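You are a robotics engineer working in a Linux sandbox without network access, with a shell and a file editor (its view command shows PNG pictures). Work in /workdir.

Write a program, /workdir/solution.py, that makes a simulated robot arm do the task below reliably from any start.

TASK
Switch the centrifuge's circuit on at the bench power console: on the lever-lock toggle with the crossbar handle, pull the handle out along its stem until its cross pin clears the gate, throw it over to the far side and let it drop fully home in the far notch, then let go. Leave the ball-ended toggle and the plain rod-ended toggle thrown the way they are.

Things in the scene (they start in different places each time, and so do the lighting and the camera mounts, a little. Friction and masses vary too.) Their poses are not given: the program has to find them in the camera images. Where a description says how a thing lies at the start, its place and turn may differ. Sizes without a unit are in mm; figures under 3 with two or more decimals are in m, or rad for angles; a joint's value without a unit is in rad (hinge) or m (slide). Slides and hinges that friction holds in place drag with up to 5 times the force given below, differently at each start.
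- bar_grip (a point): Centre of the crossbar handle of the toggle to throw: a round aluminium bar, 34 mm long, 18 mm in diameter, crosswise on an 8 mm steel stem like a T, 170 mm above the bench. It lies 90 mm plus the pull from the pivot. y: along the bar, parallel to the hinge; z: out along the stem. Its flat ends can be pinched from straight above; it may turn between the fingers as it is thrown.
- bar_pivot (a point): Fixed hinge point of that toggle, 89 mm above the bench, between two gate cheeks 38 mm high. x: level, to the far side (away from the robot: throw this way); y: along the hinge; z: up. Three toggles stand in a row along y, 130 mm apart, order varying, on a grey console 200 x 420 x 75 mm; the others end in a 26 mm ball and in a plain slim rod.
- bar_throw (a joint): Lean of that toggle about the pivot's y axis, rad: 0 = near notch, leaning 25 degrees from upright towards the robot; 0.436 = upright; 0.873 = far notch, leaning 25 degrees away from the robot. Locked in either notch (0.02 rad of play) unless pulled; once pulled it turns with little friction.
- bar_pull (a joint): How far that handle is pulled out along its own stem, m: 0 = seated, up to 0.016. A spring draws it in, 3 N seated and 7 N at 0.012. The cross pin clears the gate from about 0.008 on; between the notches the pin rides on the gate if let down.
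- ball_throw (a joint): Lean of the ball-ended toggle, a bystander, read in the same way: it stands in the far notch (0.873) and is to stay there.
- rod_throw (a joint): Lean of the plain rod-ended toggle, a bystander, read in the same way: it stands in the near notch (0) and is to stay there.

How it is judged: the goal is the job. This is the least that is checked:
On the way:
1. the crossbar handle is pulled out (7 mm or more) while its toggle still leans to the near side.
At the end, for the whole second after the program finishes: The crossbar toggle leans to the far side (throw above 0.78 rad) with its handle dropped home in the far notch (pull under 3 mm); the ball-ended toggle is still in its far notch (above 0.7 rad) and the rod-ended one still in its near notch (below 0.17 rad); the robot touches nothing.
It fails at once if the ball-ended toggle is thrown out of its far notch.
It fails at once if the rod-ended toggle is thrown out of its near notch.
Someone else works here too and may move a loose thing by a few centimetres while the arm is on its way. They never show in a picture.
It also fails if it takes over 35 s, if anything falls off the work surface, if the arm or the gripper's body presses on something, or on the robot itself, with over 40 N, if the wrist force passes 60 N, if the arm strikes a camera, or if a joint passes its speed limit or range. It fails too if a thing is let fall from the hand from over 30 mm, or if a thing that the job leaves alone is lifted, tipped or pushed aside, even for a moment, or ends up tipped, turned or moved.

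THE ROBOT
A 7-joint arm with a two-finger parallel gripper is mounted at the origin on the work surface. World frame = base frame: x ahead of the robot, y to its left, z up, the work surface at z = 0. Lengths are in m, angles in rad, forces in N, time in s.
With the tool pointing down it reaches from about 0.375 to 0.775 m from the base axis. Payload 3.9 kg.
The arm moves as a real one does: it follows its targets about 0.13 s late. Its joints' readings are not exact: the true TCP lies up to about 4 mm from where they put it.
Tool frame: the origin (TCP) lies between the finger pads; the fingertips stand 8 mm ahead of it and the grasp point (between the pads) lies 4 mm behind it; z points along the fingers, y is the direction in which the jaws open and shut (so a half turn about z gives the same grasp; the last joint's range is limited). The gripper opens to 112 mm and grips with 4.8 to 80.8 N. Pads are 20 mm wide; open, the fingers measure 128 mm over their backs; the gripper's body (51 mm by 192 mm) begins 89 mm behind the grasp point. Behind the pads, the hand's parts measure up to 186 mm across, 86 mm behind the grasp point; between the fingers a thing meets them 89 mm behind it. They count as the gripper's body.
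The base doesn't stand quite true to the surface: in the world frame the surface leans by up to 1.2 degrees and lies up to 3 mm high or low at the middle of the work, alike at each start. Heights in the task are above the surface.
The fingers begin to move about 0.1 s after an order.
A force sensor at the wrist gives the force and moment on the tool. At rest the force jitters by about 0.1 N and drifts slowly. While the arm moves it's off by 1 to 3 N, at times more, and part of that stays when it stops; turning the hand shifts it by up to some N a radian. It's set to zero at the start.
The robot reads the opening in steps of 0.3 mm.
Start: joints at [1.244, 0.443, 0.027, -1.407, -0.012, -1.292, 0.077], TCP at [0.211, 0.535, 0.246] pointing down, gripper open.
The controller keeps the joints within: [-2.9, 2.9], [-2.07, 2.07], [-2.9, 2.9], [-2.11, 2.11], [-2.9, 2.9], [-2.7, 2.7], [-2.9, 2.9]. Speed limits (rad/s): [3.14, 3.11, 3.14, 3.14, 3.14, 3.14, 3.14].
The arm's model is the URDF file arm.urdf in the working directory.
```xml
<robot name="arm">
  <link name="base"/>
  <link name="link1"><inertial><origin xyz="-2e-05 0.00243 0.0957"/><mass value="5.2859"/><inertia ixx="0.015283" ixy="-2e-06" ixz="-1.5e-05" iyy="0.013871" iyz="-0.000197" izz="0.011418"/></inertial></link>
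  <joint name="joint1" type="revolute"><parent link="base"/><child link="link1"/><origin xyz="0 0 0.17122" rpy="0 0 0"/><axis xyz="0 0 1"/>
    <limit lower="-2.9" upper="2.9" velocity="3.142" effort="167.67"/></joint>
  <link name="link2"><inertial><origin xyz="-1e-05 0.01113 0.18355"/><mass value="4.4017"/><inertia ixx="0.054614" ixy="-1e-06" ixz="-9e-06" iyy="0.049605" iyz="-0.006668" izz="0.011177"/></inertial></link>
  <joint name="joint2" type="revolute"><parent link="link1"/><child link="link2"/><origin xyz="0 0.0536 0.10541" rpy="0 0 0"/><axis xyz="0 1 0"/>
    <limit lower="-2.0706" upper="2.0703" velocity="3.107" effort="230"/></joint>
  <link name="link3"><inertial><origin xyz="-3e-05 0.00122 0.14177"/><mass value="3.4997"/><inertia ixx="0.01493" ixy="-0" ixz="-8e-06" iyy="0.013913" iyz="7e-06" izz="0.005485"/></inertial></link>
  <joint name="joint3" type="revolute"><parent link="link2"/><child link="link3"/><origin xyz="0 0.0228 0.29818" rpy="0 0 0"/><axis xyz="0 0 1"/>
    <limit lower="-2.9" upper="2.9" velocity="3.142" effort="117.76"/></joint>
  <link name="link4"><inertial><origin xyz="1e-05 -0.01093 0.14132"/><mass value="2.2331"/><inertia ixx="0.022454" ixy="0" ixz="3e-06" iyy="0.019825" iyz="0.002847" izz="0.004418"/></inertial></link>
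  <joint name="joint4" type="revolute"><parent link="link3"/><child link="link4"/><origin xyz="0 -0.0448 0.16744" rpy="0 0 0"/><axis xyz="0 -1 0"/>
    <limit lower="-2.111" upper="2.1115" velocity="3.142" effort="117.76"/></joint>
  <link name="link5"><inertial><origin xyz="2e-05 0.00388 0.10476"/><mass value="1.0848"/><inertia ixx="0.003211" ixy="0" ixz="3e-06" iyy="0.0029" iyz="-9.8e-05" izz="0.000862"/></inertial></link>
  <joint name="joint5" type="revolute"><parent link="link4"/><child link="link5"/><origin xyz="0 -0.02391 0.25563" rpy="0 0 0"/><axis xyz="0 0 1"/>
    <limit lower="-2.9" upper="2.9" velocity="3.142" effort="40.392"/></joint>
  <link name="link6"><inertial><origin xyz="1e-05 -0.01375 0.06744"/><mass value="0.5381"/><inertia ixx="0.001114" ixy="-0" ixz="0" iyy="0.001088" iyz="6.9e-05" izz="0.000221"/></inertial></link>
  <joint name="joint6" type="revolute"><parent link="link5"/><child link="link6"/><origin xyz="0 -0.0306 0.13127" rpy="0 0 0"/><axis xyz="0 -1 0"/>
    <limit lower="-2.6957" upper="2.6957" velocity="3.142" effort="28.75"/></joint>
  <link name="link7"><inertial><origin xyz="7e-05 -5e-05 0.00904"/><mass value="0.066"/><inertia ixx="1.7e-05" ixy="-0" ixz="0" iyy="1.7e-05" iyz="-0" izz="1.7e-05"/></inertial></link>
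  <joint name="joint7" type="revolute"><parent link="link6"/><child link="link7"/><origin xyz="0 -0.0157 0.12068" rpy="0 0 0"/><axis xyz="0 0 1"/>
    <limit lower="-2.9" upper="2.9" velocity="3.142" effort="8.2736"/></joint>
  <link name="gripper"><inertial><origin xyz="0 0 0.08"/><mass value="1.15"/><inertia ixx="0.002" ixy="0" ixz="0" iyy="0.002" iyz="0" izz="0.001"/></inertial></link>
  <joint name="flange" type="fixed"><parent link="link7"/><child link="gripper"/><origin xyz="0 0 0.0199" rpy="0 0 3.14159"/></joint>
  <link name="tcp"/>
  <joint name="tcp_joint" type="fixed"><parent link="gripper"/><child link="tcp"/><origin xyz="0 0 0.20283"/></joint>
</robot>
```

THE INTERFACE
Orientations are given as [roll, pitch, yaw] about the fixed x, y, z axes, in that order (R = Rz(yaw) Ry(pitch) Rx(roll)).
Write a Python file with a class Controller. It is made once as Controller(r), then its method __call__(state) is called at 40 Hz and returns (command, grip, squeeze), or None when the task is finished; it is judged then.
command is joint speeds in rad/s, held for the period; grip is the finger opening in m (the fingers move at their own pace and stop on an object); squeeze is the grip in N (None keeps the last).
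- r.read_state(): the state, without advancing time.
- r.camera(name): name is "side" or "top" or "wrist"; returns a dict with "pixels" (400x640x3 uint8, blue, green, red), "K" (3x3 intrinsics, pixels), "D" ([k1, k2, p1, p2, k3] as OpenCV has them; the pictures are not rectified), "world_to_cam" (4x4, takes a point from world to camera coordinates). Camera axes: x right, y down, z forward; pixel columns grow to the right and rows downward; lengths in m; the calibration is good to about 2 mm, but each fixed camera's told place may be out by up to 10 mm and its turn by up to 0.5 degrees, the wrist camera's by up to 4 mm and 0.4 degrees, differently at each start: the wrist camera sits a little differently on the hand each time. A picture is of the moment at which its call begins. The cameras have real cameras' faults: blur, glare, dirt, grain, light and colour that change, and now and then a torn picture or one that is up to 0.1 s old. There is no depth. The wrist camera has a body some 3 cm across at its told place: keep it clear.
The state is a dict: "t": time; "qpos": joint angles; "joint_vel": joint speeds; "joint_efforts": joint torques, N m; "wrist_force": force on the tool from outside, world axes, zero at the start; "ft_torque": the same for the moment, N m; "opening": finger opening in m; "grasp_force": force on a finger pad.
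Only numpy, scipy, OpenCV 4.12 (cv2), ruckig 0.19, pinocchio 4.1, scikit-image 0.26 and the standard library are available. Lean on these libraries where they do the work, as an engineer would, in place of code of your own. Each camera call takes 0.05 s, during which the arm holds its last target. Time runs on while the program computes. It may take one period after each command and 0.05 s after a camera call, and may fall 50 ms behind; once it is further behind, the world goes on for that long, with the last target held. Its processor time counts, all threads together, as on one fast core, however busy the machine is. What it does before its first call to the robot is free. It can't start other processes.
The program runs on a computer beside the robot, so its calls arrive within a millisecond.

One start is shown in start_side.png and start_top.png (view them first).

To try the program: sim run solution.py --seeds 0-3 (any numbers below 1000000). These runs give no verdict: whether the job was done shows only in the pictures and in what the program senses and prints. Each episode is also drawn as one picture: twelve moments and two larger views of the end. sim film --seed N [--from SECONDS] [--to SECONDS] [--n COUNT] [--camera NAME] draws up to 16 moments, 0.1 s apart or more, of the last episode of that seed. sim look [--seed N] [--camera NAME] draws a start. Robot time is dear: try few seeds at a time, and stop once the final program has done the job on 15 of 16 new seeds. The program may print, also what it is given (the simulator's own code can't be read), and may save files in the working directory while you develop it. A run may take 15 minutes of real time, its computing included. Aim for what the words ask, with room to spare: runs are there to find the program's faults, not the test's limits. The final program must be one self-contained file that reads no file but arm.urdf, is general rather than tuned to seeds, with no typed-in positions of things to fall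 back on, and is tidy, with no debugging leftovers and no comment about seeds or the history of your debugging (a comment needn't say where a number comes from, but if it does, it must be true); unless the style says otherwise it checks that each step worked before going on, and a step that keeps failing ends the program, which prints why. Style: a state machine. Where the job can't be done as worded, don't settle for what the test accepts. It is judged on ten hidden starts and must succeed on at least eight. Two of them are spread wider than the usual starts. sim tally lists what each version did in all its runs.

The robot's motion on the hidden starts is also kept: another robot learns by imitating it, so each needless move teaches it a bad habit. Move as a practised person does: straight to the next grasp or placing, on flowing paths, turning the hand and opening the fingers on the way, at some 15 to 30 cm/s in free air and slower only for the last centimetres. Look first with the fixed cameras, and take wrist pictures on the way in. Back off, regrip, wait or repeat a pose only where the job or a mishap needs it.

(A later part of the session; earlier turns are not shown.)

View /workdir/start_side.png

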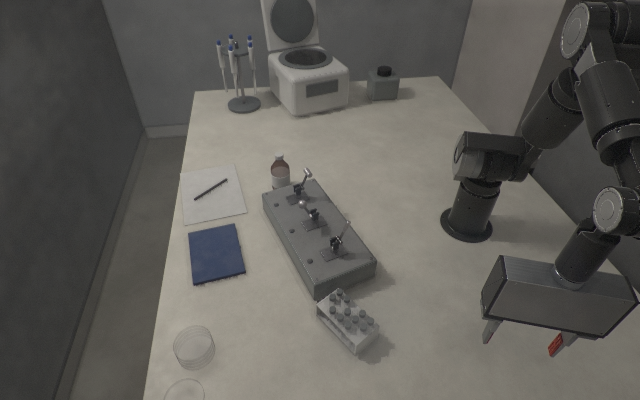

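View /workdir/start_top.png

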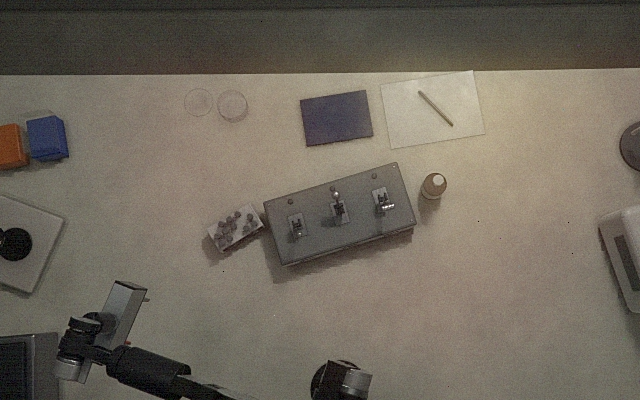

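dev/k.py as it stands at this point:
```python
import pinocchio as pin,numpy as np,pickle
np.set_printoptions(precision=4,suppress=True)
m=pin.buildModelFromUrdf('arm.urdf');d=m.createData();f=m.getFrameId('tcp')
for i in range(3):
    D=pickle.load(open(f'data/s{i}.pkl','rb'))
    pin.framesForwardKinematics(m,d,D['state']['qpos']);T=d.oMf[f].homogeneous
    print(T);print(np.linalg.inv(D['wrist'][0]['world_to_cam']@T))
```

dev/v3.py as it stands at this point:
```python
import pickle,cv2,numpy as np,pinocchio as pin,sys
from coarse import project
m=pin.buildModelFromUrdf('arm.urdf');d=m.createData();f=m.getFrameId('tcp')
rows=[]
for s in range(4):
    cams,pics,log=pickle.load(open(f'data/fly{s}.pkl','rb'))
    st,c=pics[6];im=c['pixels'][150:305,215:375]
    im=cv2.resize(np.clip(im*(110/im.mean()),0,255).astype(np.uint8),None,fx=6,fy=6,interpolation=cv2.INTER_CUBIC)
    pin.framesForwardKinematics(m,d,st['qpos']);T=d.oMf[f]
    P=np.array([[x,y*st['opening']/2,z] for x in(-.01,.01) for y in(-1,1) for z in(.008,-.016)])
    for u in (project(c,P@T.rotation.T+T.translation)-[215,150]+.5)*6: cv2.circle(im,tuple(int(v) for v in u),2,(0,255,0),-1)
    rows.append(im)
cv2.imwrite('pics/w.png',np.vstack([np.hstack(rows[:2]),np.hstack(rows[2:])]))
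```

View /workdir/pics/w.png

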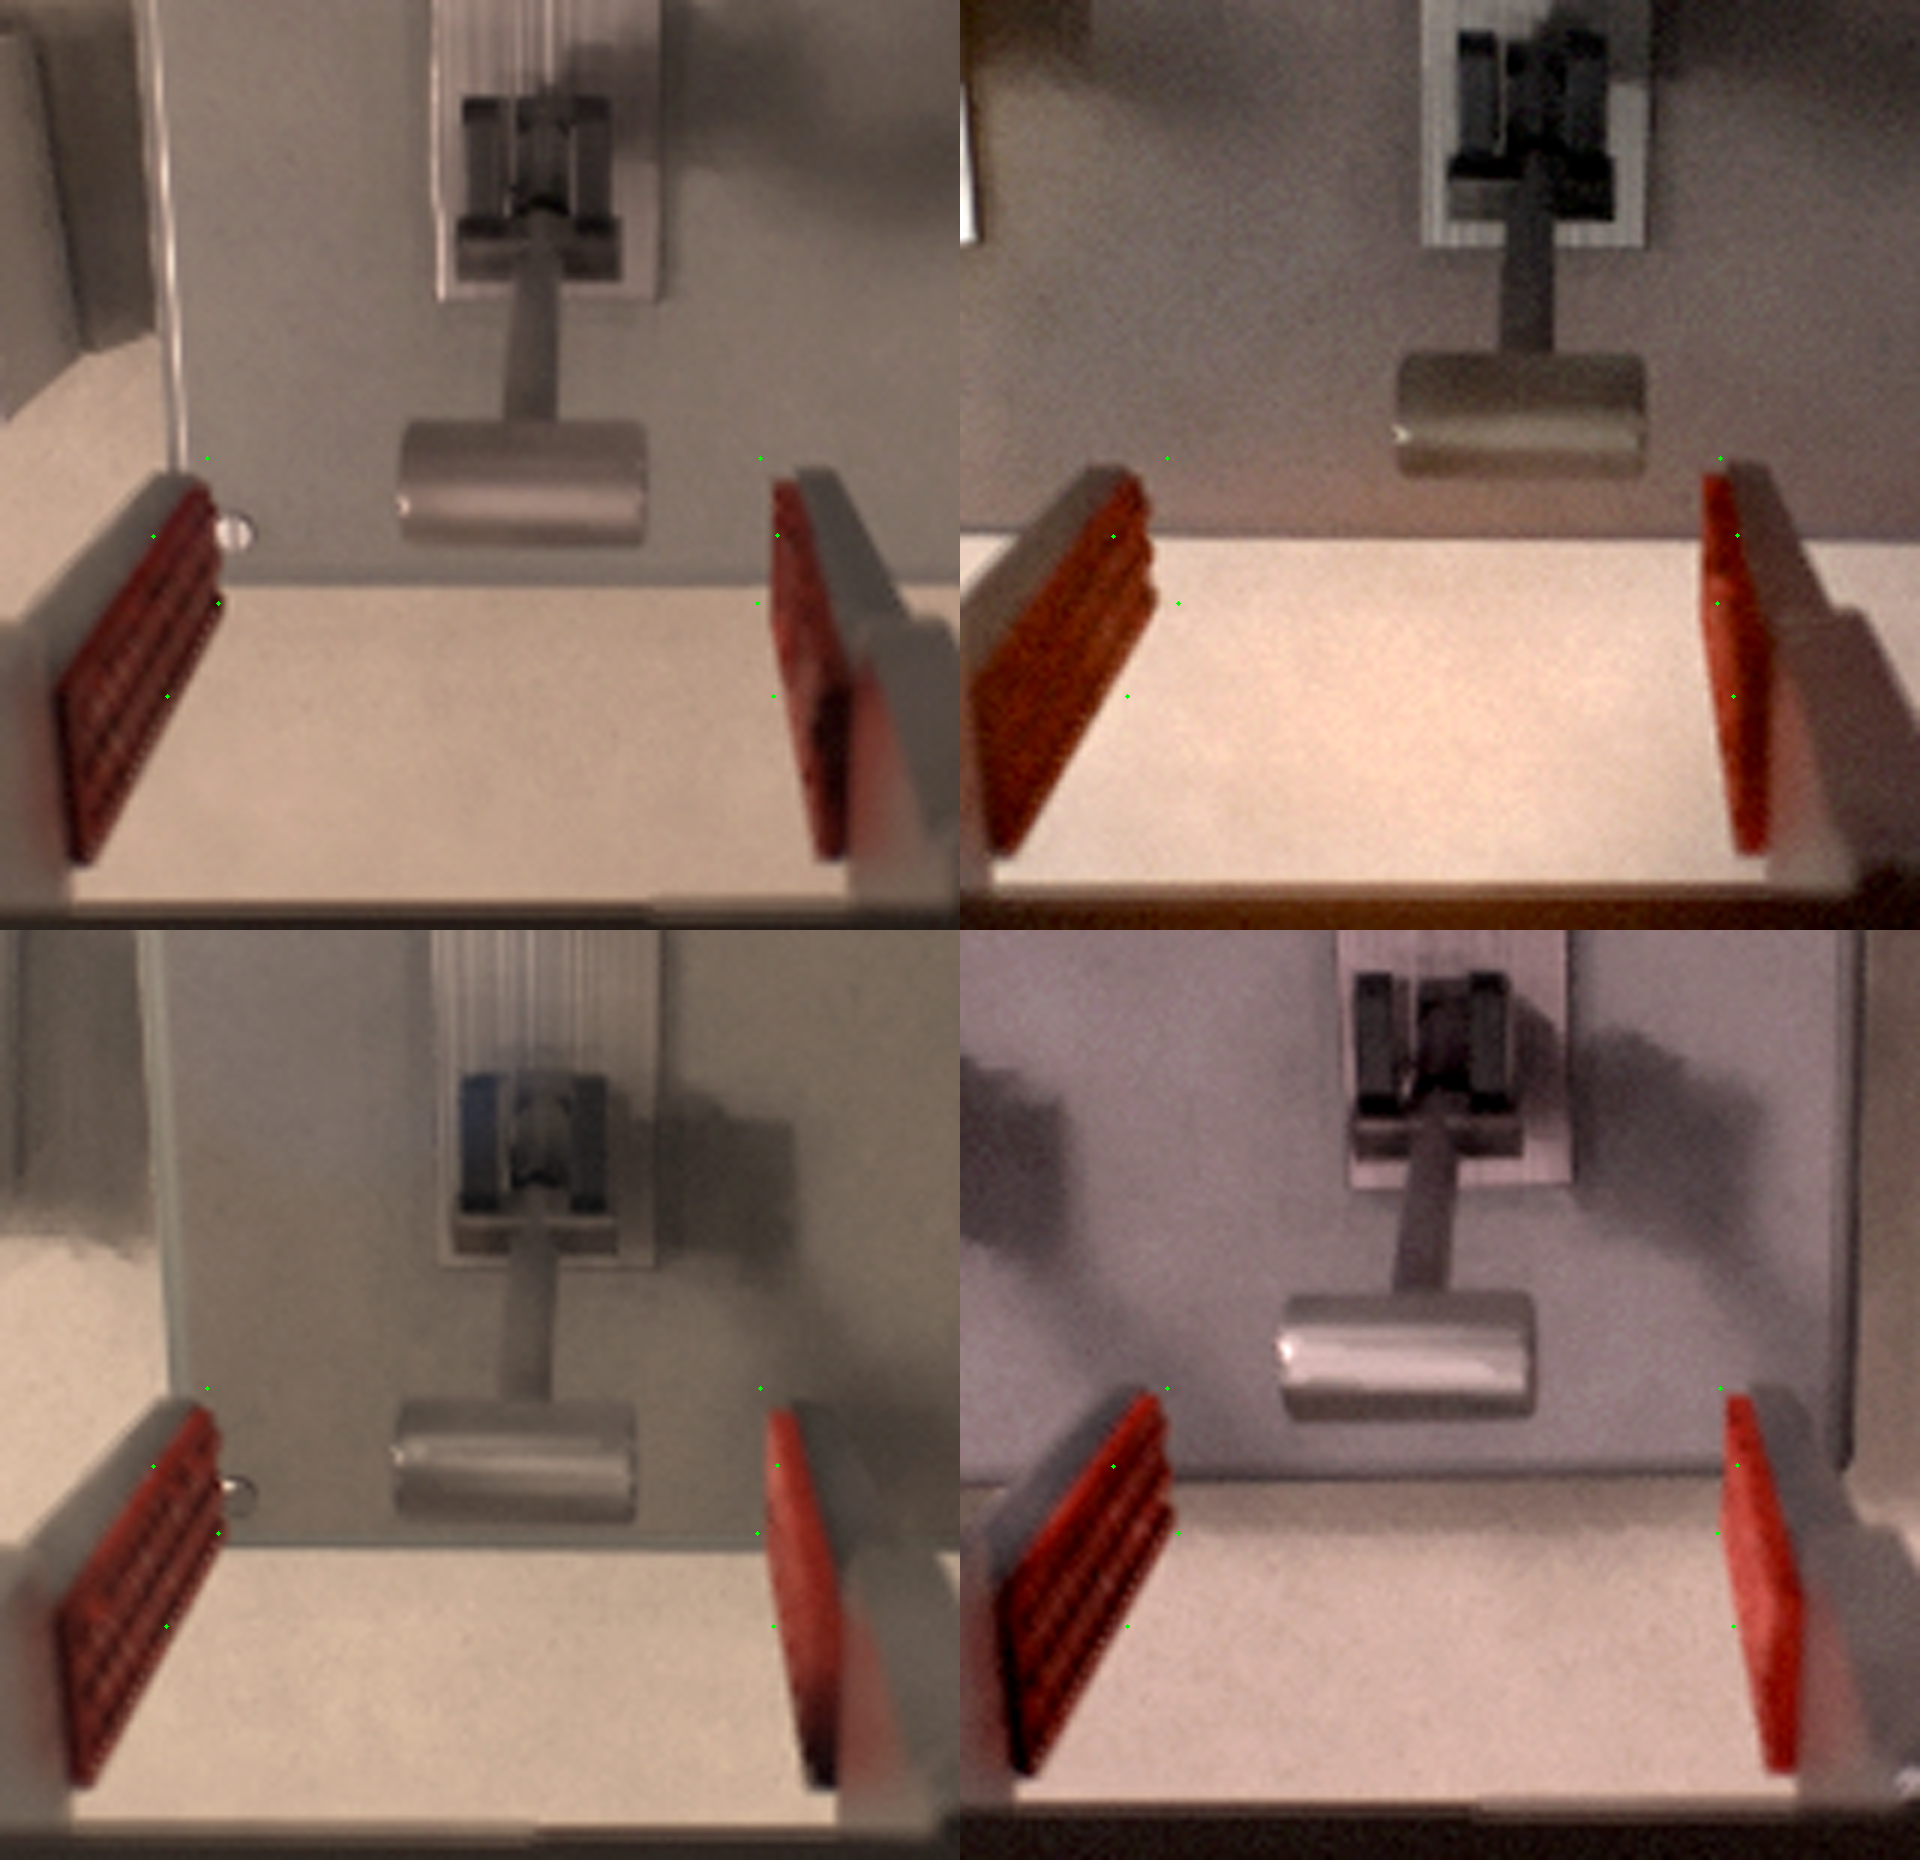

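```bash
cd /workdir; cat > dev/vision.py <<'E'
import itertools
from collections import deque

import cv2
import numpy as np
import pinocchio as pin
import ruckig
from scipy.interpolate import BPoly

cv2.setNumThreads(1)

DT = 1 / 40
EX, EY, EZ = np.eye(3)

# Console frame: origin at the middle toggle's pivot, x to the far side, z up.
PIVOT_HEIGHT = 0.089
LID_Z = 0.075 - PIVOT_HEIGHT
LID_HALF = (0.100, 0.210)
LID_BEVEL = 0.002
PLATE_HALF = (0.035, 0.022)
PLATE_Z = LID_Z + 0.002
LAMP_X, LAMP_RADIUS, LAMP_Z = 0.075, 0.008, LID_Z + 0.003
SLOTS = (0.130, 0.0, -0.130)
STEM_LENGTH, STEM_RADIUS = 0.090, 0.004
BAR_LENGTH, BAR_RADIUS = 0.034, 0.009
BALL_RADIUS = 0.013
ROD_LENGTH, ROD_RADIUS = 0.097, 0.0065
LEAN = np.radians(25)  # from upright: the near notch is -LEAN, the far notch +LEAN


def unit(v):
    return v / np.linalg.norm(v, axis=-1, keepdims=True)


def rot_z(angle):
    return pin.rpy.rpyToMatrix(0.0, 0.0, float(angle))


def yaw_of(rotation):
    return np.arctan2(rotation[1, 0], rotation[0, 0])


def stem_axis(lean):
    return np.array([np.sin(lean), 0.0, np.cos(lean)])


# ------------------------------------------------------------------ outlines
# An outline is an array of rows (point, tangent) in the console frame.

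def line(a, b, count):
    share = (np.arange(count)[:, None] + 0.5) / count
    return np.hstack([a + share * (b - a), np.tile(unit(b - a), (count, 1))])


def arc(centre, u, v, radius, count, span=2 * np.pi):
    """Arc in the plane of u and v, with its middle in the direction u."""
    angle = ((np.arange(count)[:, None] + 0.5) / count - 0.5) * span
    c, s = np.cos(angle), np.sin(angle)
    return np.hstack([centre + radius * (c * u + s * v), c * v - s * u])


def rectangle(centre, half, spacing):
    corners = np.add(centre, np.array([[1, 1, 0], [1, -1, 0], [-1, -1, 0], [-1, 1, 0]]) * (*half, 0))
    return np.vstack([line(a, b, round(np.linalg.norm(b - a) / spacing))
                      for a, b in zip(corners, np.roll(corners, 1, axis=0))])


CONSOLE_OUTLINE = np.vstack(
    [rectangle((0, 0, LID_Z - LID_BEVEL), LID_HALF, 0.010)]
    + [rectangle((0, y, PLATE_Z), PLATE_HALF, 0.008) for y in SLOTS]
    + [arc((LAMP_X, y, LAMP_Z), EX, EY, LAMP_RADIUS, 12) for y in SLOTS])


def handle_outline(kind, slot, eye, lean):
    """Silhouette of a seated handle ('bar', 'ball' or 'rod') as seen from eye."""
    pivot, axis = SLOTS[slot] * EY, stem_axis(lean)
    end = pivot + (ROD_LENGTH if kind == "rod" else STEM_LENGTH) * axis
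    sight = unit(end - eye)
    across = unit(np.cross(sight, axis))
    along = np.cross(across, sight)
    root = pivot + 0.045 * axis
    neck, neck_radius = end - 0.015 * axis, STEM_RADIUS
    if kind == "ball":
        parts = [arc(end, along, across, BALL_RADIUS, 20, 1.7 * np.pi)]
    elif kind == "rod":
        parts = [arc(end, along, across, ROD_RADIUS, 10, np.pi)]
        neck, neck_radius = end, ROD_RADIUS
    else:
        flank = unit(np.cross(sight, EY))
        behind = np.cross(EY, flank)
        half = BAR_LENGTH / 2 * EY
        parts = []
        for sign in (-1, 1):
            middle, face = end + sign * BAR_RADIUS * flank, end + sign * half
            bulge = behind if sign * (eye - face)[1] > 0 else -behind
            parts += [line(middle - half, middle + half, 10),
                      arc(face, bulge, flank, BAR_RADIUS, 5, 0.7 * np.pi)]
    count = round(8 * (along @ axis))
    if count:
        parts += [line(root + sign * STEM_RADIUS * across, neck + sign * neck_radius * across, count)
                  for sign in (-1, 1)]
    return np.vstack(parts)


# -------------------------------------------------------------------- vision

def sample(image, pixels):
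    return cv2.remap(image, pixels.astype(np.float32), None, cv2.INTER_LINEAR)


def edge_field(gradient):
    """Edge direction as a doubled angle; its length is near 1 on edges well above the grain."""
    gx, gy = cv2.split(gradient)
    power = gx * gx + gy * gy
    thinned = power[::4, ::4]
    power = power + 9 * np.median(np.append(thinned[thinned > 0], np.float32(0))) + 1e-5
    return cv2.merge([(gx * gx - gy * gy) / power, 2 * gx * gy / power])


def doubled(normal):
    nx, ny = normal.T
    return np.stack([nx * nx - ny * ny, 2 * nx * ny], axis=1).astype(np.float32)


def gradient_of(image):
    return cv2.merge([cv2.Sobel(image, -1, 1, 0, scale=1 / 8), cv2.Sobel(image, -1, 0, 1, scale=1 / 8)])


class View:
    """One picture with its calibration, prepared for matching outlines to its edges."""

    def __init__(self, shot, hidden=()):
        self.K, self.D = np.asarray(shot["K"]), np.asarray(shot["D"])
        self.from_world = pin.SE3(np.asarray(shot["world_to_cam"]))
        grey = cv2.transform(shot["pixels"].astype(np.float32), np.full((1, 3), 1 / 3))
        self.grey = np.log(cv2.GaussianBlur(grey, (0, 0), 0.7) + 0.5 * grey.mean() + 1)
        self.gradient = gradient_of(self.grey)
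        self.edges = edge_field(self.gradient)
        self.clear = np.ones(grey.shape, np.uint8)
        for corners in hidden:
            cv2.fillConvexPoly(self.clear, cv2.convexHull(self.project(corners).astype(np.int32)), 0)
        self.edges = cv2.copyTo(self.edges, self.clear)

    def project(self, points):
        local = points @ self.from_world.rotation.T + self.from_world.translation
        x, y = local[..., 0] / local[..., 2], local[..., 1] / local[..., 2]
        k1, k2, p1, p2, k3 = self.D
        r2 = x * x + y * y
        radial = 1 + r2 * (k1 + r2 * (k2 + r2 * k3))
        u = x * radial + 2 * p1 * x * y + p2 * (r2 + 2 * x * x)
        v = y * radial + 2 * p2 * x * y + p1 * (r2 + 2 * y * y)
        return np.stack([self.K[0, 0] * u + self.K[0, 2], self.K[1, 1] * v + self.K[1, 2]], axis=-1)

    def eye(self, pose):
        """The camera's place in the console frame."""
        return (self.from_world * pose).inverse().translation.copy()

    def trace(self, outline, pose):
        """Pixels of an outline, and its unit normals in the picture."""
        points = outline[:, :3] @ pose.rotation.T + pose.translation
        pixels = self.project(points)
        tangent = unit(self.project(points + 1e-4 * outline[:, 3:] @ pose.rotation.T) - pixels)
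        return pixels, tangent[:, ::-1] * (1, -1)

    def match(self, outline, pose, reach=1.0, step=0.5):
        """Best agreement (up to 1) of an outline with the edges, and the pixel shift that gives it."""
        pixels, normal = self.trace(outline, pose)
        steps = np.arange(-reach, reach + step / 2, step, dtype=np.float32)
        shifts = np.stack(np.meshgrid(steps, steps), axis=-1).reshape(-1, 2)
        edges = sample(self.edges, pixels.astype(np.float32) + shifts[:, None])
        scores = edges.reshape(len(shifts), -1) @ doubled(normal).ravel()
        best = scores.argmax()
        visible = sample(self.clear, pixels[None] + shifts[best]).sum()
        return float(scores[best] / max(visible, len(outline) / 2)), shifts[best]

    def slide(self, pose, reach, step):
        """Move the console level to where it best matches, within reach pixels."""
        _, shift = self.match(CONSOLE_OUTLINE, pose, reach, step)
        pixels = self.project(pose.translation + 1e-3 * np.array([0 * EX, EX, EY]))
        move = 1e-3 * np.linalg.solve((pixels[1:] - pixels[0]).T, shift)
        return pin.SE3(pose.rotation, pose.translation + (*move, 0))

    def fit(self, outline, pose, widths=(3.0, 2.0, 1.5, 1.0, 0.8)):
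        """Refine the console's pose by drawing the outline onto ever nearer edges."""
        offsets = np.arange(-7, 7.1, 0.5)
        stiffness = 1 / np.array([1.0, 1.0, 0.004, 0.012, 0.012, 1.0]) ** 2
        for width in widths:
            pixels, normal = self.trace(outline, pose)
            probes = pixels[:, None] + offsets[:, None] * normal[:, None]
            slope = np.abs(np.einsum("nkc,nc->nk", sample(self.gradient, probes), normal))
            quality = np.einsum("nkc,nc->nk", sample(self.edges, probes), doubled(normal))[:, 1:-1]
            left, mid, right = slope[:, :-2], slope[:, 1:-1], slope[:, 2:]
            row, col = peaks = np.nonzero((mid > left) & (mid >= right) & (quality > 0.1))
            found = offsets[col + 1] + 0.25 * (left - right)[peaks] / (left - 2 * mid + right - 1e-9)[peaks]

            arms = outline[:, :3] @ pose.rotation.T
            moves = np.array([np.broadcast_to(e, arms.shape) for e in np.eye(3)]
                             + [np.cross(e, arms) for e in np.eye(3)])
            moved = self.project(pose.translation + arms + 1e-5 * moves) - pixels
            jacobian = np.einsum("knc,nc->nk", moved, normal)[row] / 1e-5
            off_level = np.r_[0, 0, pose.translation[2] - PIVOT_HEIGHT, np.cross(EZ, pose.rotation[:, 2])]
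            step = np.zeros(6)
            for _ in range(3):
                weight = quality[peaks] * np.exp(-0.5 * ((found - jacobian @ step) / width) ** 2)
                weight *= quality[peaks] / (np.bincount(row, weight)[row] + 0.2)
                weighted = jacobian.T * weight
                step = np.linalg.solve(weighted @ jacobian + np.diag(stiffness),
                                       weighted @ found - stiffness * off_level)
            pose = pin.SE3(pin.exp3(step[3:]) @ pose.rotation, pose.translation + step[:3])
        return pose

    def handle_scores(self, pose):
        """Agreement of each kind of handle (rows: bar, ball, rod) with each slot (columns)."""
        eye = self.eye(pose)
        return np.array([[self.match(handle_outline(kind, slot, eye, lean), pose)[0] for slot in range(3)]
                         for kind, lean in (("bar", -LEAN), ("ball", LEAN), ("rod", -LEAN))])


def bar_slot(scores):
    """The crossbar's slot in the likeliest order of the handles, and its lead over any other slot."""
    best = np.full(3, -np.inf)
    for order in itertools.permutations(range(3)):
        best[order[0]] = max(best[order[0]], scores[range(3), order].sum())
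    second, first = np.argsort(best)[1:]
    return int(first), best[first] - best[second]


def search_bench(views):
    """Rough console pose: the place and turn at which the views best show the outline of its lid."""
    cell, margin = 0.004, 60
    xs, ys = np.arange(0.08, 1.08, cell), np.arange(-0.7, 0.7, cell)
    plane = np.dstack(np.broadcast_arrays(xs, ys[:, None], PIVOT_HEIGHT + LID_Z))
    fields = [cv2.GaussianBlur(edge_field(gradient_of(sample(view.grey, view.project(plane)))), (0, 0), 1)
              for view in views]
    lid = rectangle((0, 0, 0), LID_HALF, 0.016)
    rows, cols = len(ys) - 2 * margin, len(xs) - 2 * margin
    camera_error = np.ones((9, 9), np.uint8)
    best_score, best_pose = -np.inf, None
    for yaw in np.radians(np.arange(-70, 71, 2)):
        turn = rot_z(yaw)
        cells = np.rint(lid[:, :3] @ turn[:2].T / cell).astype(int) + margin
        total = np.zeros((rows, cols), np.float32)
        for field in fields:
            lengthwise = cv2.transform(field, doubled(turn[None, :2, 0]))
            crosswise = -lengthwise
            score = np.zeros_like(total)
            for (i, j), long_side in zip(cells, np.abs(lid[:, 4]) > 0.5):
                score += (lengthwise if long_side else crosswise)[j:j + rows, i:i + cols]
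            total += cv2.dilate(score, camera_error)
        _, peak, _, (i, j) = cv2.minMaxLoc(cv2.GaussianBlur(total, (0, 0), 1))
        if peak > best_score:
            best_score = peak
            best_pose = pin.SE3(turn, np.array([xs[i + margin], ys[j + margin], PIVOT_HEIGHT]))
    return best_pose


def hand_hulls(tool, opening):
    """Corner points of boxes around the fingers and the gripper's body, which hide the scene."""
    boxes = [((-0.028, 0.028), (-0.10, 0.10), (-0.16, -0.088))]
    for sign in (-1, 1):
        inner = sign * (opening / 2 - 0.004)
        boxes += [((-0.014, 0.014), (inner, inner + sign * 0.020), (-0.05, 0.011)),
                  ((-0.018, 0.018), (inner, inner + sign * 0.035), (-0.09, -0.03))]
    return [np.array(list(itertools.product(*box))) @ tool.rotation.T + tool.translation for box in boxes]
E
cat > dev/t1.py <<'E'
from vision import *
import pickle,time
np.set_printoptions(precision=2,suppress=True,linewidth=220)
SLOT=[0,1,0,2,1,0,0,2,0,1,0,2]
def ps(p): return np.r_[p.translation*1000,np.degrees(pin.rpy.matrixToRpy(p.rotation))]
def draw(c,v,p,sc,z=4):
    o=max(itertools.permutations(range(3)),key=lambda o:sc[range(3),o].sum())
    O=np.vstack([CONSOLE_OUTLINE]+[handle_outline(k,s,v.eye(p),l) for k,s,l in zip(('bar','ball','rod'),o,(-LEAN,LEAN,-LEAN))])
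    im=c['pixels'];im=cv2.resize(np.clip(im*(120/im[:290].mean()),0,255).astype(np.uint8),None,fx=z,fy=z,interpolation=cv2.INTER_CUBIC)
    for u in (v.trace(O,p)[0]+.5)*z: cv2.circle(im,(int(u[0]),int(u[1])),1,(0,255,0),-1)
    return im
if __name__=='__main__':
  P={}
  for i in range(12):
    d=pickle.load(open(f'data/s{i}.pkl','rb'))
    for k in range(3):
        t=time.time();V=[View(d[n][k]) for n in('top','side')]
        p0=search_bench(V);pp=[v.fit(CONSOLE_OUTLINE,v.slide(p0,10,1)) for v in V]
        S=[v.handle_scores(p) for v,p in zip(V,pp)]
        print(i,round(time.time()-t,2),ps(pp[0]),ps(pp[1])-ps(pp[0]),np.array([v.match(CONSOLE_OUTLINE,p)[0] for v,p in zip(V,pp)]),np.array([bar_slot(s)[1]*(1 if bar_slot(s)[0]==SLOT[i] else -1) for s in S+[sum(S)]]))
    P[i]=pin.SE3.Interpolate(*pp,.5)
  m=pin.buildModelFromUrdf('arm.urdf');dd=m.createData();f=m.getFrameId('tcp');ims=[]
  for i in range(4):
    for st,c in pickle.load(open(f'data/fly{i}.pkl','rb'))[1]:
        pin.framesForwardKinematics(m,dd,st['qpos']);T=dd.oMf[f]
        t=time.time();v=View(c,hand_hulls(T,st['opening']));p=v.fit(CONSOLE_OUTLINE,v.slide(P[i],40,2));s=v.handle_scores(p)
        b=p.act(SLOTS[SLOT[i]]*EY+.09*stem_axis(-LEAN))
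        print(i,round(time.time()-t,3),(T.translation-b)*1000,b*1000,ps(p)[3:],round(v.match(CONSOLE_OUTLINE,p)[0],2),np.array(bar_slot(s)),s[0])
    ims.append(draw(c,v,p,s)[200:1050,[800,400,800,0][i]:][:,:1760])
  cv2.imwrite('pics/w.png',np.vstack([ims[0],ims[1]]))
E
python3 dev/t1.py
```

View /workdir/pics/w.png

```text
0 0.17 [596.77  63.7   87.26  -0.04  -0.36  14.87] [-7.26  3.3  -2.28  1.08  1.13  0.46] [0.47 0.58] [0.5  0.87 1.37]
0 0.15 [596.87  63.75  87.02  -0.03  -0.34  14.89] [-7.34  3.27 -2.01  1.05  1.12  0.44] [0.47 0.58] [0.54 0.86 1.39]
0 0.14 [596.8   63.72  87.07  -0.03  -0.34  14.87] [-7.26  3.32 -2.03  1.06  1.11  0.45] [0.47 0.58] [0.52 0.86 1.38]
1 0.14 [471.57 119.42  88.75   0.35  -0.36  31.4 ] [  7.82 -25.6   -6.01  -0.23  -0.35  -0.32] [0.71 0.47] [0.28 0.59 1.12]
1 0.14 [471.61 119.43  88.75   0.35  -0.35  31.39] [  7.81 -25.68  -6.08  -0.25  -0.36  -0.28] [0.71 0.47] [0.23 0.58 1.04]
1 0.14 [471.57 119.44  88.79   0.33  -0.36  31.39] [  7.9  -25.47  -5.78  -0.15  -0.41  -0.34] [0.71 0.47] [0.25 0.63 1.08]
2 0.13 [500.1   64.07  91.14  -0.2    0.06   7.19] [ 1.31  7.28 -4.98  0.64  0.06  0.31] [0.57 0.61] [0.16 0.57 0.73]
2 0.14 [500.2   64.1   91.12  -0.23   0.12   7.13] [ 1.14  7.2  -5.06  0.66 -0.02  0.37] [0.57 0.61] [0.33 0.58 0.91]
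2 0.14 [500.02  63.95  91.44  -0.23   0.04   7.16] [ 1.34  7.39 -5.35  0.67  0.07  0.35] [0.57 0.61] [0.26 0.54 0.79]
3 0.14 [ 506.92 -150.     84.39   -0.1     0.25   -1.33] [-1.25  0.51  1.58 -1.18 -0.05 -0.25] [0.6  0.68] [0.61 0.12 0.73]
3 0.14 [ 506.97 -149.97   84.05   -0.11    0.27   -1.36] [-1.33  0.41  1.95 -1.15 -0.05 -0.23] [0.6  0.68] [0.64 0.12 0.76]
3 0.14 [ 506.99 -150.     84.02   -0.07    0.27   -1.33] [-1.29  0.19  1.77 -1.19 -0.05 -0.22] [0.61 0.68] [0.66 0.1  0.76]
4 0.14 [601.73  33.04  84.86   0.1    0.52  10.36] [ 8.8  -6.29 -2.4   0.61  0.19  1.01] [0.54 0.62] [0.63 0.45 1.29]
4 0.14 [601.69  33.07  85.09   0.09   0.44  10.34] [ 8.86 -6.5  -2.69  0.64  0.22  1.05] [0.53 0.62] [0.6  0.44 1.28]
4 0.14 [601.7   33.07  84.78   0.08   0.54  10.36] [ 8.84 -6.61 -2.55  0.68  0.14  1.02] [0.55 0.61] [0.62 0.5  1.29]
5 0.14 [529.06   5.89  86.56  -0.28  -0.21   3.62] [ 3.28  1.74 -1.25  0.67  0.67  0.56] [0.63 0.63] [0.49 0.76 1.25]
5 0.14 [529.1    5.88  86.5   -0.27  -0.2    3.63] [ 3.22  1.73 -1.18  0.66  0.65  0.54] [0.63 0.64] [0.49 0.78 1.28]
5 0.14 [529.06   5.86  86.5   -0.27  -0.21   3.63] [ 3.3   1.88 -1.11  0.68  0.7   0.53] [0.63 0.63] [0.5  0.77 1.27]
6 0.14 [541.33 -74.11  89.92  -0.02   0.12   9.2 ] [ 1.83 13.21  0.01  0.1   0.31 -0.28] [0.58 0.63] [0.54 0.26 1.26]
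6 0.14 [540.66 -74.2   90.86   0.     0.04   9.17] [ 2.55 13.25 -0.92  0.05  0.39 -0.26] [0.57 0.65] [0.49 0.25 1.15]
6 0.14 [540.92 -74.25  90.62   0.04   0.02   9.35] [ 2.29 13.12 -0.82  0.03  0.41 -0.39] [0.57 0.63] [0.49 0.23 1.11]
7 0.16 [530.45 154.21  88.19  -0.21   0.21   3.1 ] [-2.68 -1.01 -9.25 -0.13 -0.22  0.02] [0.75 0.59] [0.53 0.56 1.09]
7 0.14 [530.46 154.19  88.08  -0.21   0.21   3.11] [-2.69 -0.9  -8.99 -0.1  -0.24  0.01] [0.75 0.59] [0.54 0.54 1.08]
7 0.14 [530.48 154.18  87.99  -0.23   0.21   3.1 ] [-2.69 -0.9  -8.91 -0.08 -0.21  0.02] [0.75 0.59] [0.53 0.56 1.09]
8 0.14 [570.7    3.84  88.81  -0.04  -0.23 -15.39] [-5.95  0.8   8.51  0.44  1.2   0.06] [0.71 0.7 ] [0.5  0.3  0.83]
8 0.14 [570.78   3.85  88.76  -0.04  -0.19 -15.4 ] [-6.02  0.81  8.53  0.44  1.16  0.07] [0.71 0.7 ] [0.49 0.31 0.84]
8 0.14 [570.69   3.83  88.64  -0.04  -0.23 -15.37] [-5.87  0.87  8.72  0.44  1.24  0.04] [0.71 0.7 ] [0.52 0.33 0.85]
9 0.14 [574.13  -5.93  88.61  -0.17   0.19   9.25] [-6.81 10.98 -7.5   1.15  0.24  0.7 ] [0.58 0.61] [0.29 0.59 0.89]
9 0.14 [574.75  -5.95  87.6   -0.14   0.42   9.25] [-7.41 10.95 -6.5   1.1   0.01  0.71] [0.59 0.62] [0.36 0.57 0.94]
9 0.14 [574.04  -6.05  89.22  -0.15   0.19   9.32] [-6.73 11.21 -8.06  1.13  0.24  0.63] [0.58 0.61] [0.22 0.58 0.81]
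10 0.14 [549.83  51.48  87.74  -0.08  -0.01   3.75] [-0.17  4.35 -3.1   0.74  0.6   0.32] [0.64 0.63] [0.38 0.62 1.45]
10 0.14 [549.89  51.5   87.64  -0.08   0.02   3.75] [-0.21  4.46 -2.88  0.72  0.54  0.31] [0.63 0.62] [0.44 0.67 1.54]
10 0.14 [549.87  51.5   87.75  -0.1   -0.01   3.75] [-0.18  4.61 -2.92  0.77  0.57  0.31] [0.64 0.62] [0.41 0.62 1.48]
11 0.14 [472.3  -99.44  91.95   0.16   0.06  -7.79] [ 26.   -15.57  -9.5   -0.3    0.56   1.65] [0.51 0.46] [0.34 0.62 0.96]
11 0.14 [472.26 -99.43  92.45   0.12   0.09  -7.17] [ 26.32 -14.88  -9.47  -0.22   0.57   1.  ] [0.58 0.44] [0.56 0.65 1.21]
11 0.14 [ 476.36 -100.35   90.71    0.08   -0.04   -6.57] [ 22.65 -12.84  -6.71  -0.13   0.69   0.32] [0.54 0.46] [0.18 0.67 0.85]
0 0.027 [-174.81  201.65  104.56] [524.   181.01 166.51] [ 0.04  1.82 15.94] 0.58 [0.   0.17] [0.42 0.18 0.  ]
0 0.022 [-122.18  137.15  108.49] [520.97 184.17 167.11] [ 0.43  0.89 15.72] 0.52 [0.   0.12] [ 0.33 -0.05  0.  ]
0 0.023 [-75.78  88.72 106.22] [521.24 180.4  169.08] [ 0.51  0.53 15.62] 0.59 [0.   0.41] [0.29 0.09 0.09]
0 0.019 [-41.28  50.91  98.06] [522.11 178.34 170.49] [ 0.71  0.67 15.68] 0.77 [0.   0.77] [ 0.66 -0.03  0.31]
0 0.022 [-17.15  24.89  86.26] [521.65 178.23 171.26] [ 0.76  0.47 15.72] 0.72 [0.  0.7] [0.66 0.03 0.38]
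0 0.019 [ 2.11  8.62 67.89] [520.9  178.01 170.98] [ 0.7   0.26 15.74] 0.78 [0.   0.87] [ 0.75 -0.02  0.32]
0 0.02 [ 3.03  4.85 34.85] [521.03 177.71 170.78] [ 0.63  0.37 15.75] 0.74 [0.   0.82] [ 0.8  -0.    0.28]
1 0.022 [-142.1   256.74  104.43] [453.85  85.24 166.76] [ 1.09  0.44 31.55] 0.4 [1.   0.39] [0.19 0.68 0.06]
1 0.017 [-103.23  183.25  107.65] [453.35  85.01 166.65] [ 1.25  0.34 31.2 ] 0.54 [1.   0.46] [0.11 0.5  0.08]
1 0.016 [-69.22 116.99 107.43] [453.68  85.26 167.8 ] [ 1.27  0.35 31.09] 0.64 [1.   0.64] [ 0.04  0.54 -0.03]
1 0.015 [-44.23  63.59  97.95] [452.91  87.   170.18] [ 0.78  0.33 31.15] 0.7 [1.   0.81] [ 0.09  0.51 -0.05]
1 0.014 [-25.57  30.8   86.04] [452.37  87.45 171.48] [ 0.78  0.21 31.19] 0.77 [1.   0.81] [ 0.17  0.6  -0.04]
1 0.015 [-11.19   9.49  66.07] [452.1   87.45 171.69] [ 0.73  0.15 31.21] 0.76 [1.   0.85] [0.26 0.69 0.06]
1 0.017 [-9.95  4.43 33.85] [452.18  87.31 171.71] [ 0.69  0.25 31.21] 0.74 [1.   0.97] [ 0.21  0.79 -0.03]
2 0.019 [-123.13  196.49  106.97] [436.26 189.63 163.83] [-0.78  0.74  6.46] 0.48 [0.   0.18] [0.17 0.07 0.  ]
2 0.016 [-81.03 138.81 104.22] [433.58 189.61 169.69] [-0.03  0.35  7.36] 0.56 [0.   0.14] [0.16 0.06 0.03]
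2 0.017 [-46.3   88.6  104.23] [434.29 188.74 170.7 ] [0.11 0.39 7.54] 0.63 [0.   0.54] [0.4  0.09 0.15]
2 0.015 [-20.    51.3   97.48] [435.09 186.66 171.2 ] [0.21 0.52 7.61] 0.76 [0.   0.92] [ 0.48  0.25 -0.04]
2 0.015 [-1.96 25.04 86.12] [434.65 187.14 170.74] [0.08 0.32 7.65] 0.77 [0. 1.] [ 0.65  0.2  -0.08]
2 0.015 [ 9.61  7.78 66.38] [434.57 187.35 170.38] [0.01 0.27 7.63] 0.76 [0.  0.8] [ 0.68  0.14 -0.08]
2 0.015 [12.26  3.95 35.21] [434.48 187.46 170.38] [-0.03  0.3   7.63] 0.76 [0.   0.87] [ 0.72  0.19 -0.05]
3 0.019 [-154.18  459.93  110.26] [ 475.61 -271.37  160.46] [ 0.24  1.27 -0.79] 0.5 [0.   0.08] [0.27 0.21 0.  ]
3 0.015 [-106.77  323.51  109.47] [ 469.53 -273.53  165.07] [-0.5   0.27 -1.7 ] 0.5 [1.   0.02] [0.31 0.32 0.62]
3 0.016 [-69.16 202.27 112.91] [ 469.77 -272.8   161.06] [ 0.82 -0.8  -1.14] 0.56 [2.   0.17] [-0.05  0.25  0.34]
3 0.015 [-41.45 103.96 104.78] [ 469.2  -270.99  164.31] [ 1.35 -0.8  -0.83] 0.61 [2.  0.8] [0.09 0.15 0.45]
3 0.017 [-22.74  39.16  93.64] [ 468.84 -266.81  165.65] [ 1.03 -0.61 -0.9 ] 0.65 [2.   0.83] [-0.07  0.14  0.4 ]
3 0.014 [-10.15   4.35  73.25] [ 469.76 -269.99  164.08] [ 1.61  0.18 -0.87] 0.71 [2.   0.33] [-0.04  0.12  0.42]
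3 0.015 [-4.57 -7.6  32.28] [ 468.4  -267.24  173.34] [ 0.11  0.18 -1.11] 0.71 [2.   1.12] [-0.03  0.24  0.76]
```

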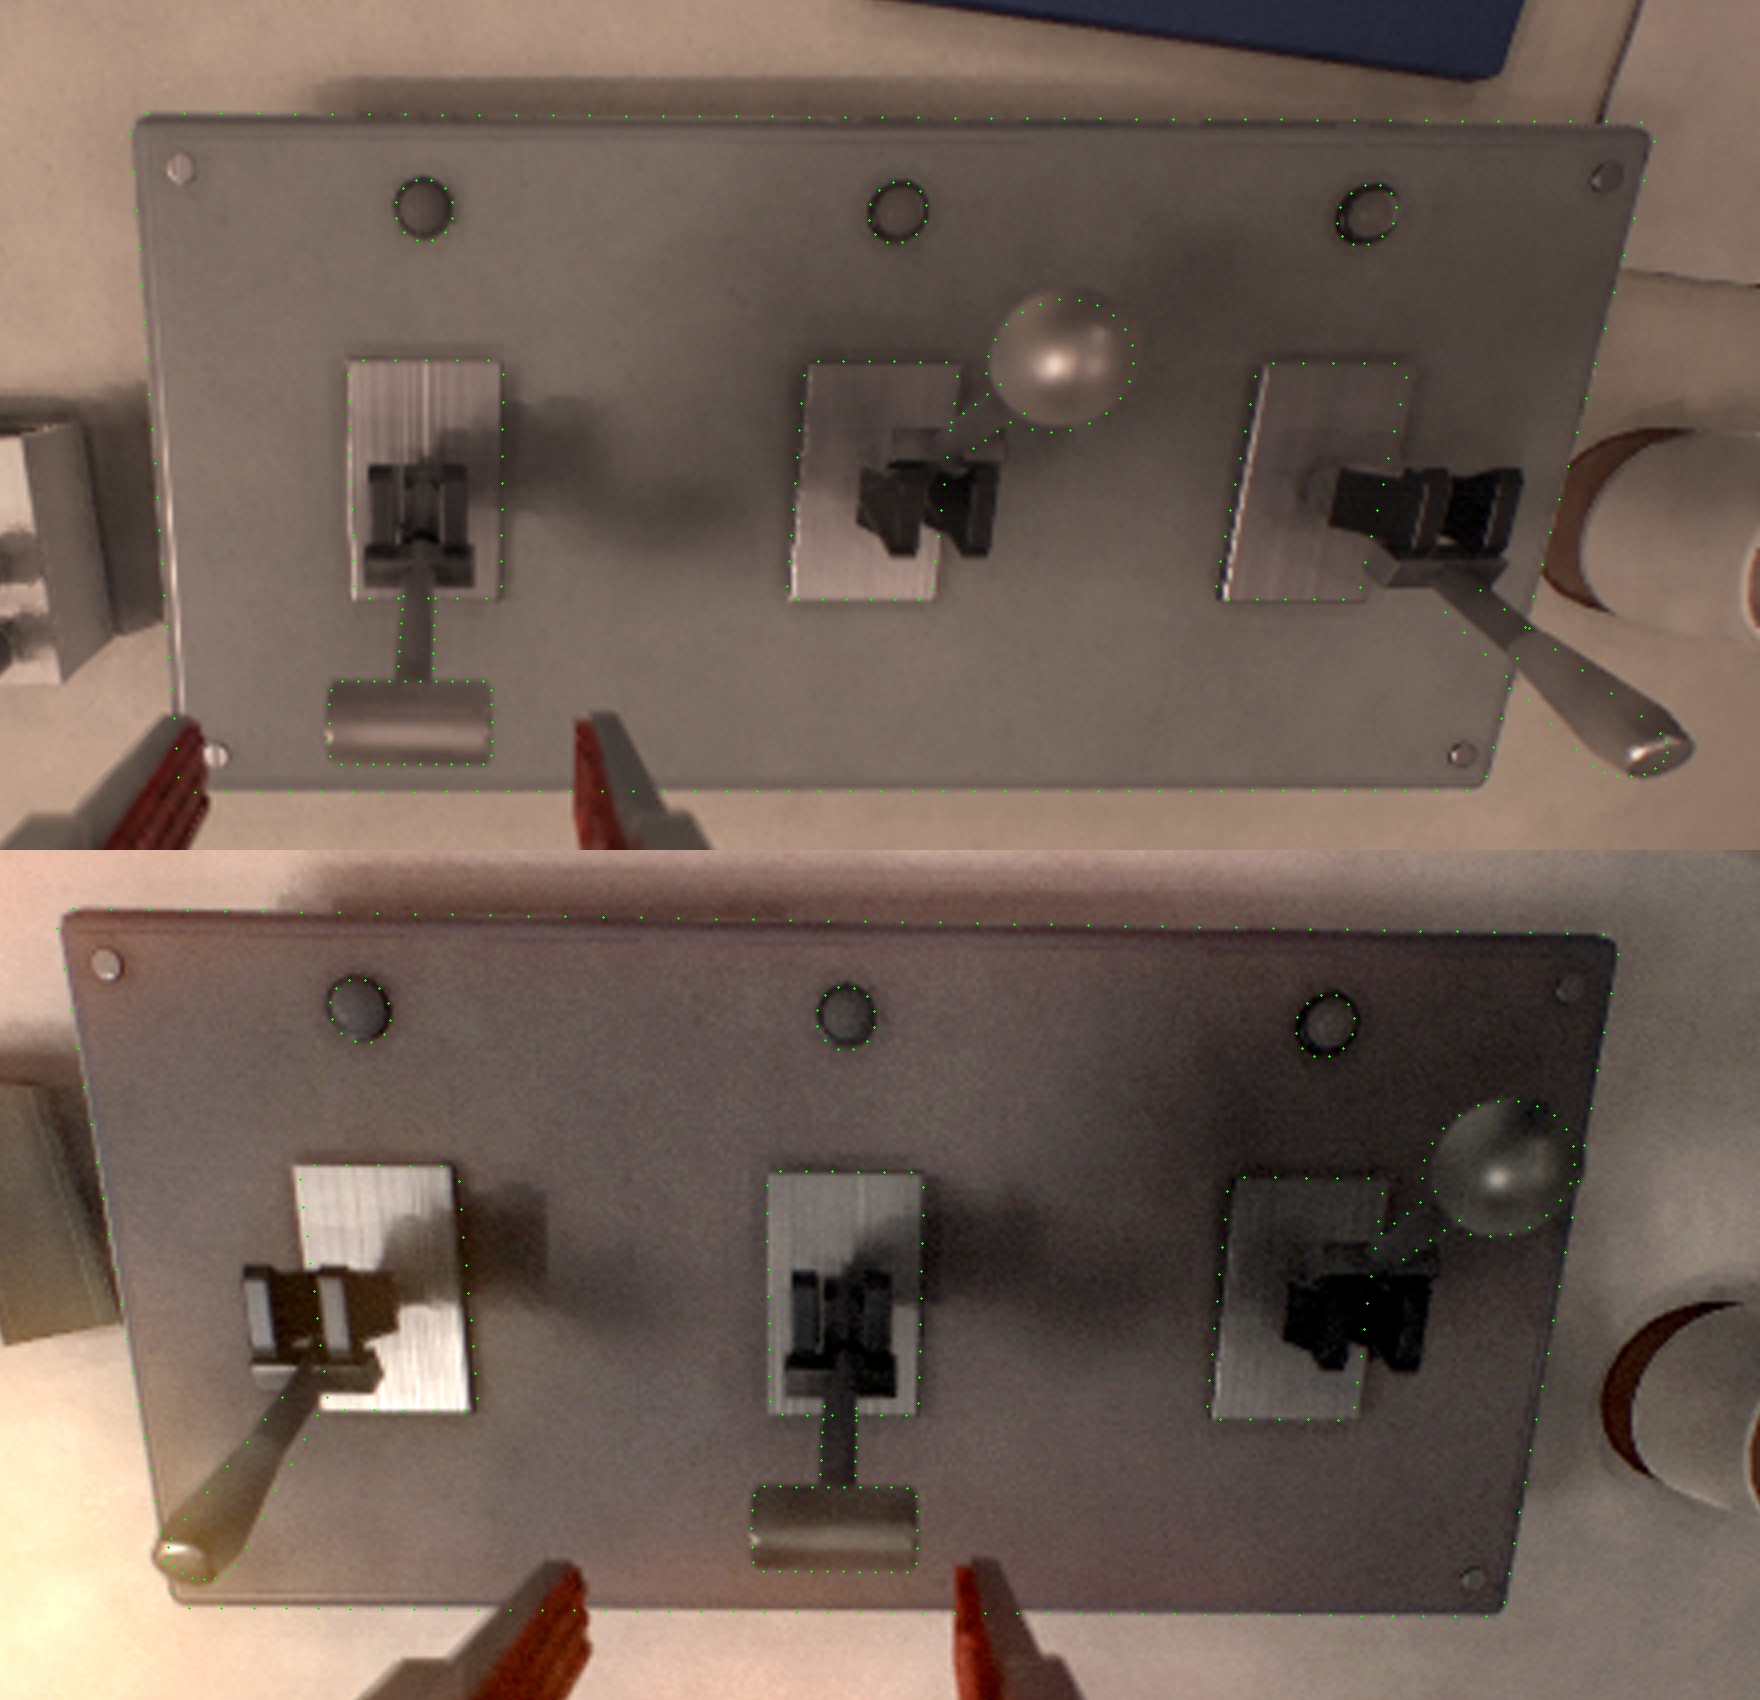

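```bash
cd /workdir; cat > dev/t2.py <<'E'
from t1 import *
m=pin.buildModelFromUrdf('arm.urdf');dd=m.createData();f=m.getFrameId('tcp');ims=[]
P=pin.SE3(rot_z(-.025),np.array([.506,-.15,.085]))
for st,c in pickle.load(open(f'data/fly3.pkl','rb'))[1][5:]:
    pin.framesForwardKinematics(m,dd,st['qpos']);T=dd.oMf[f]
    v=View(c,hand_hulls(T,st['opening']));p=v.fit(CONSOLE_OUTLINE,v.slide(P,40,2));s=v.handle_scores(p)
    ims.append(draw(c,v,p,s)[150:1050,:1700])
cv2.imwrite('pics/w.png',np.vstack(ims))
E
python3 dev/t2.py
```

View /workdir/pics/w.png

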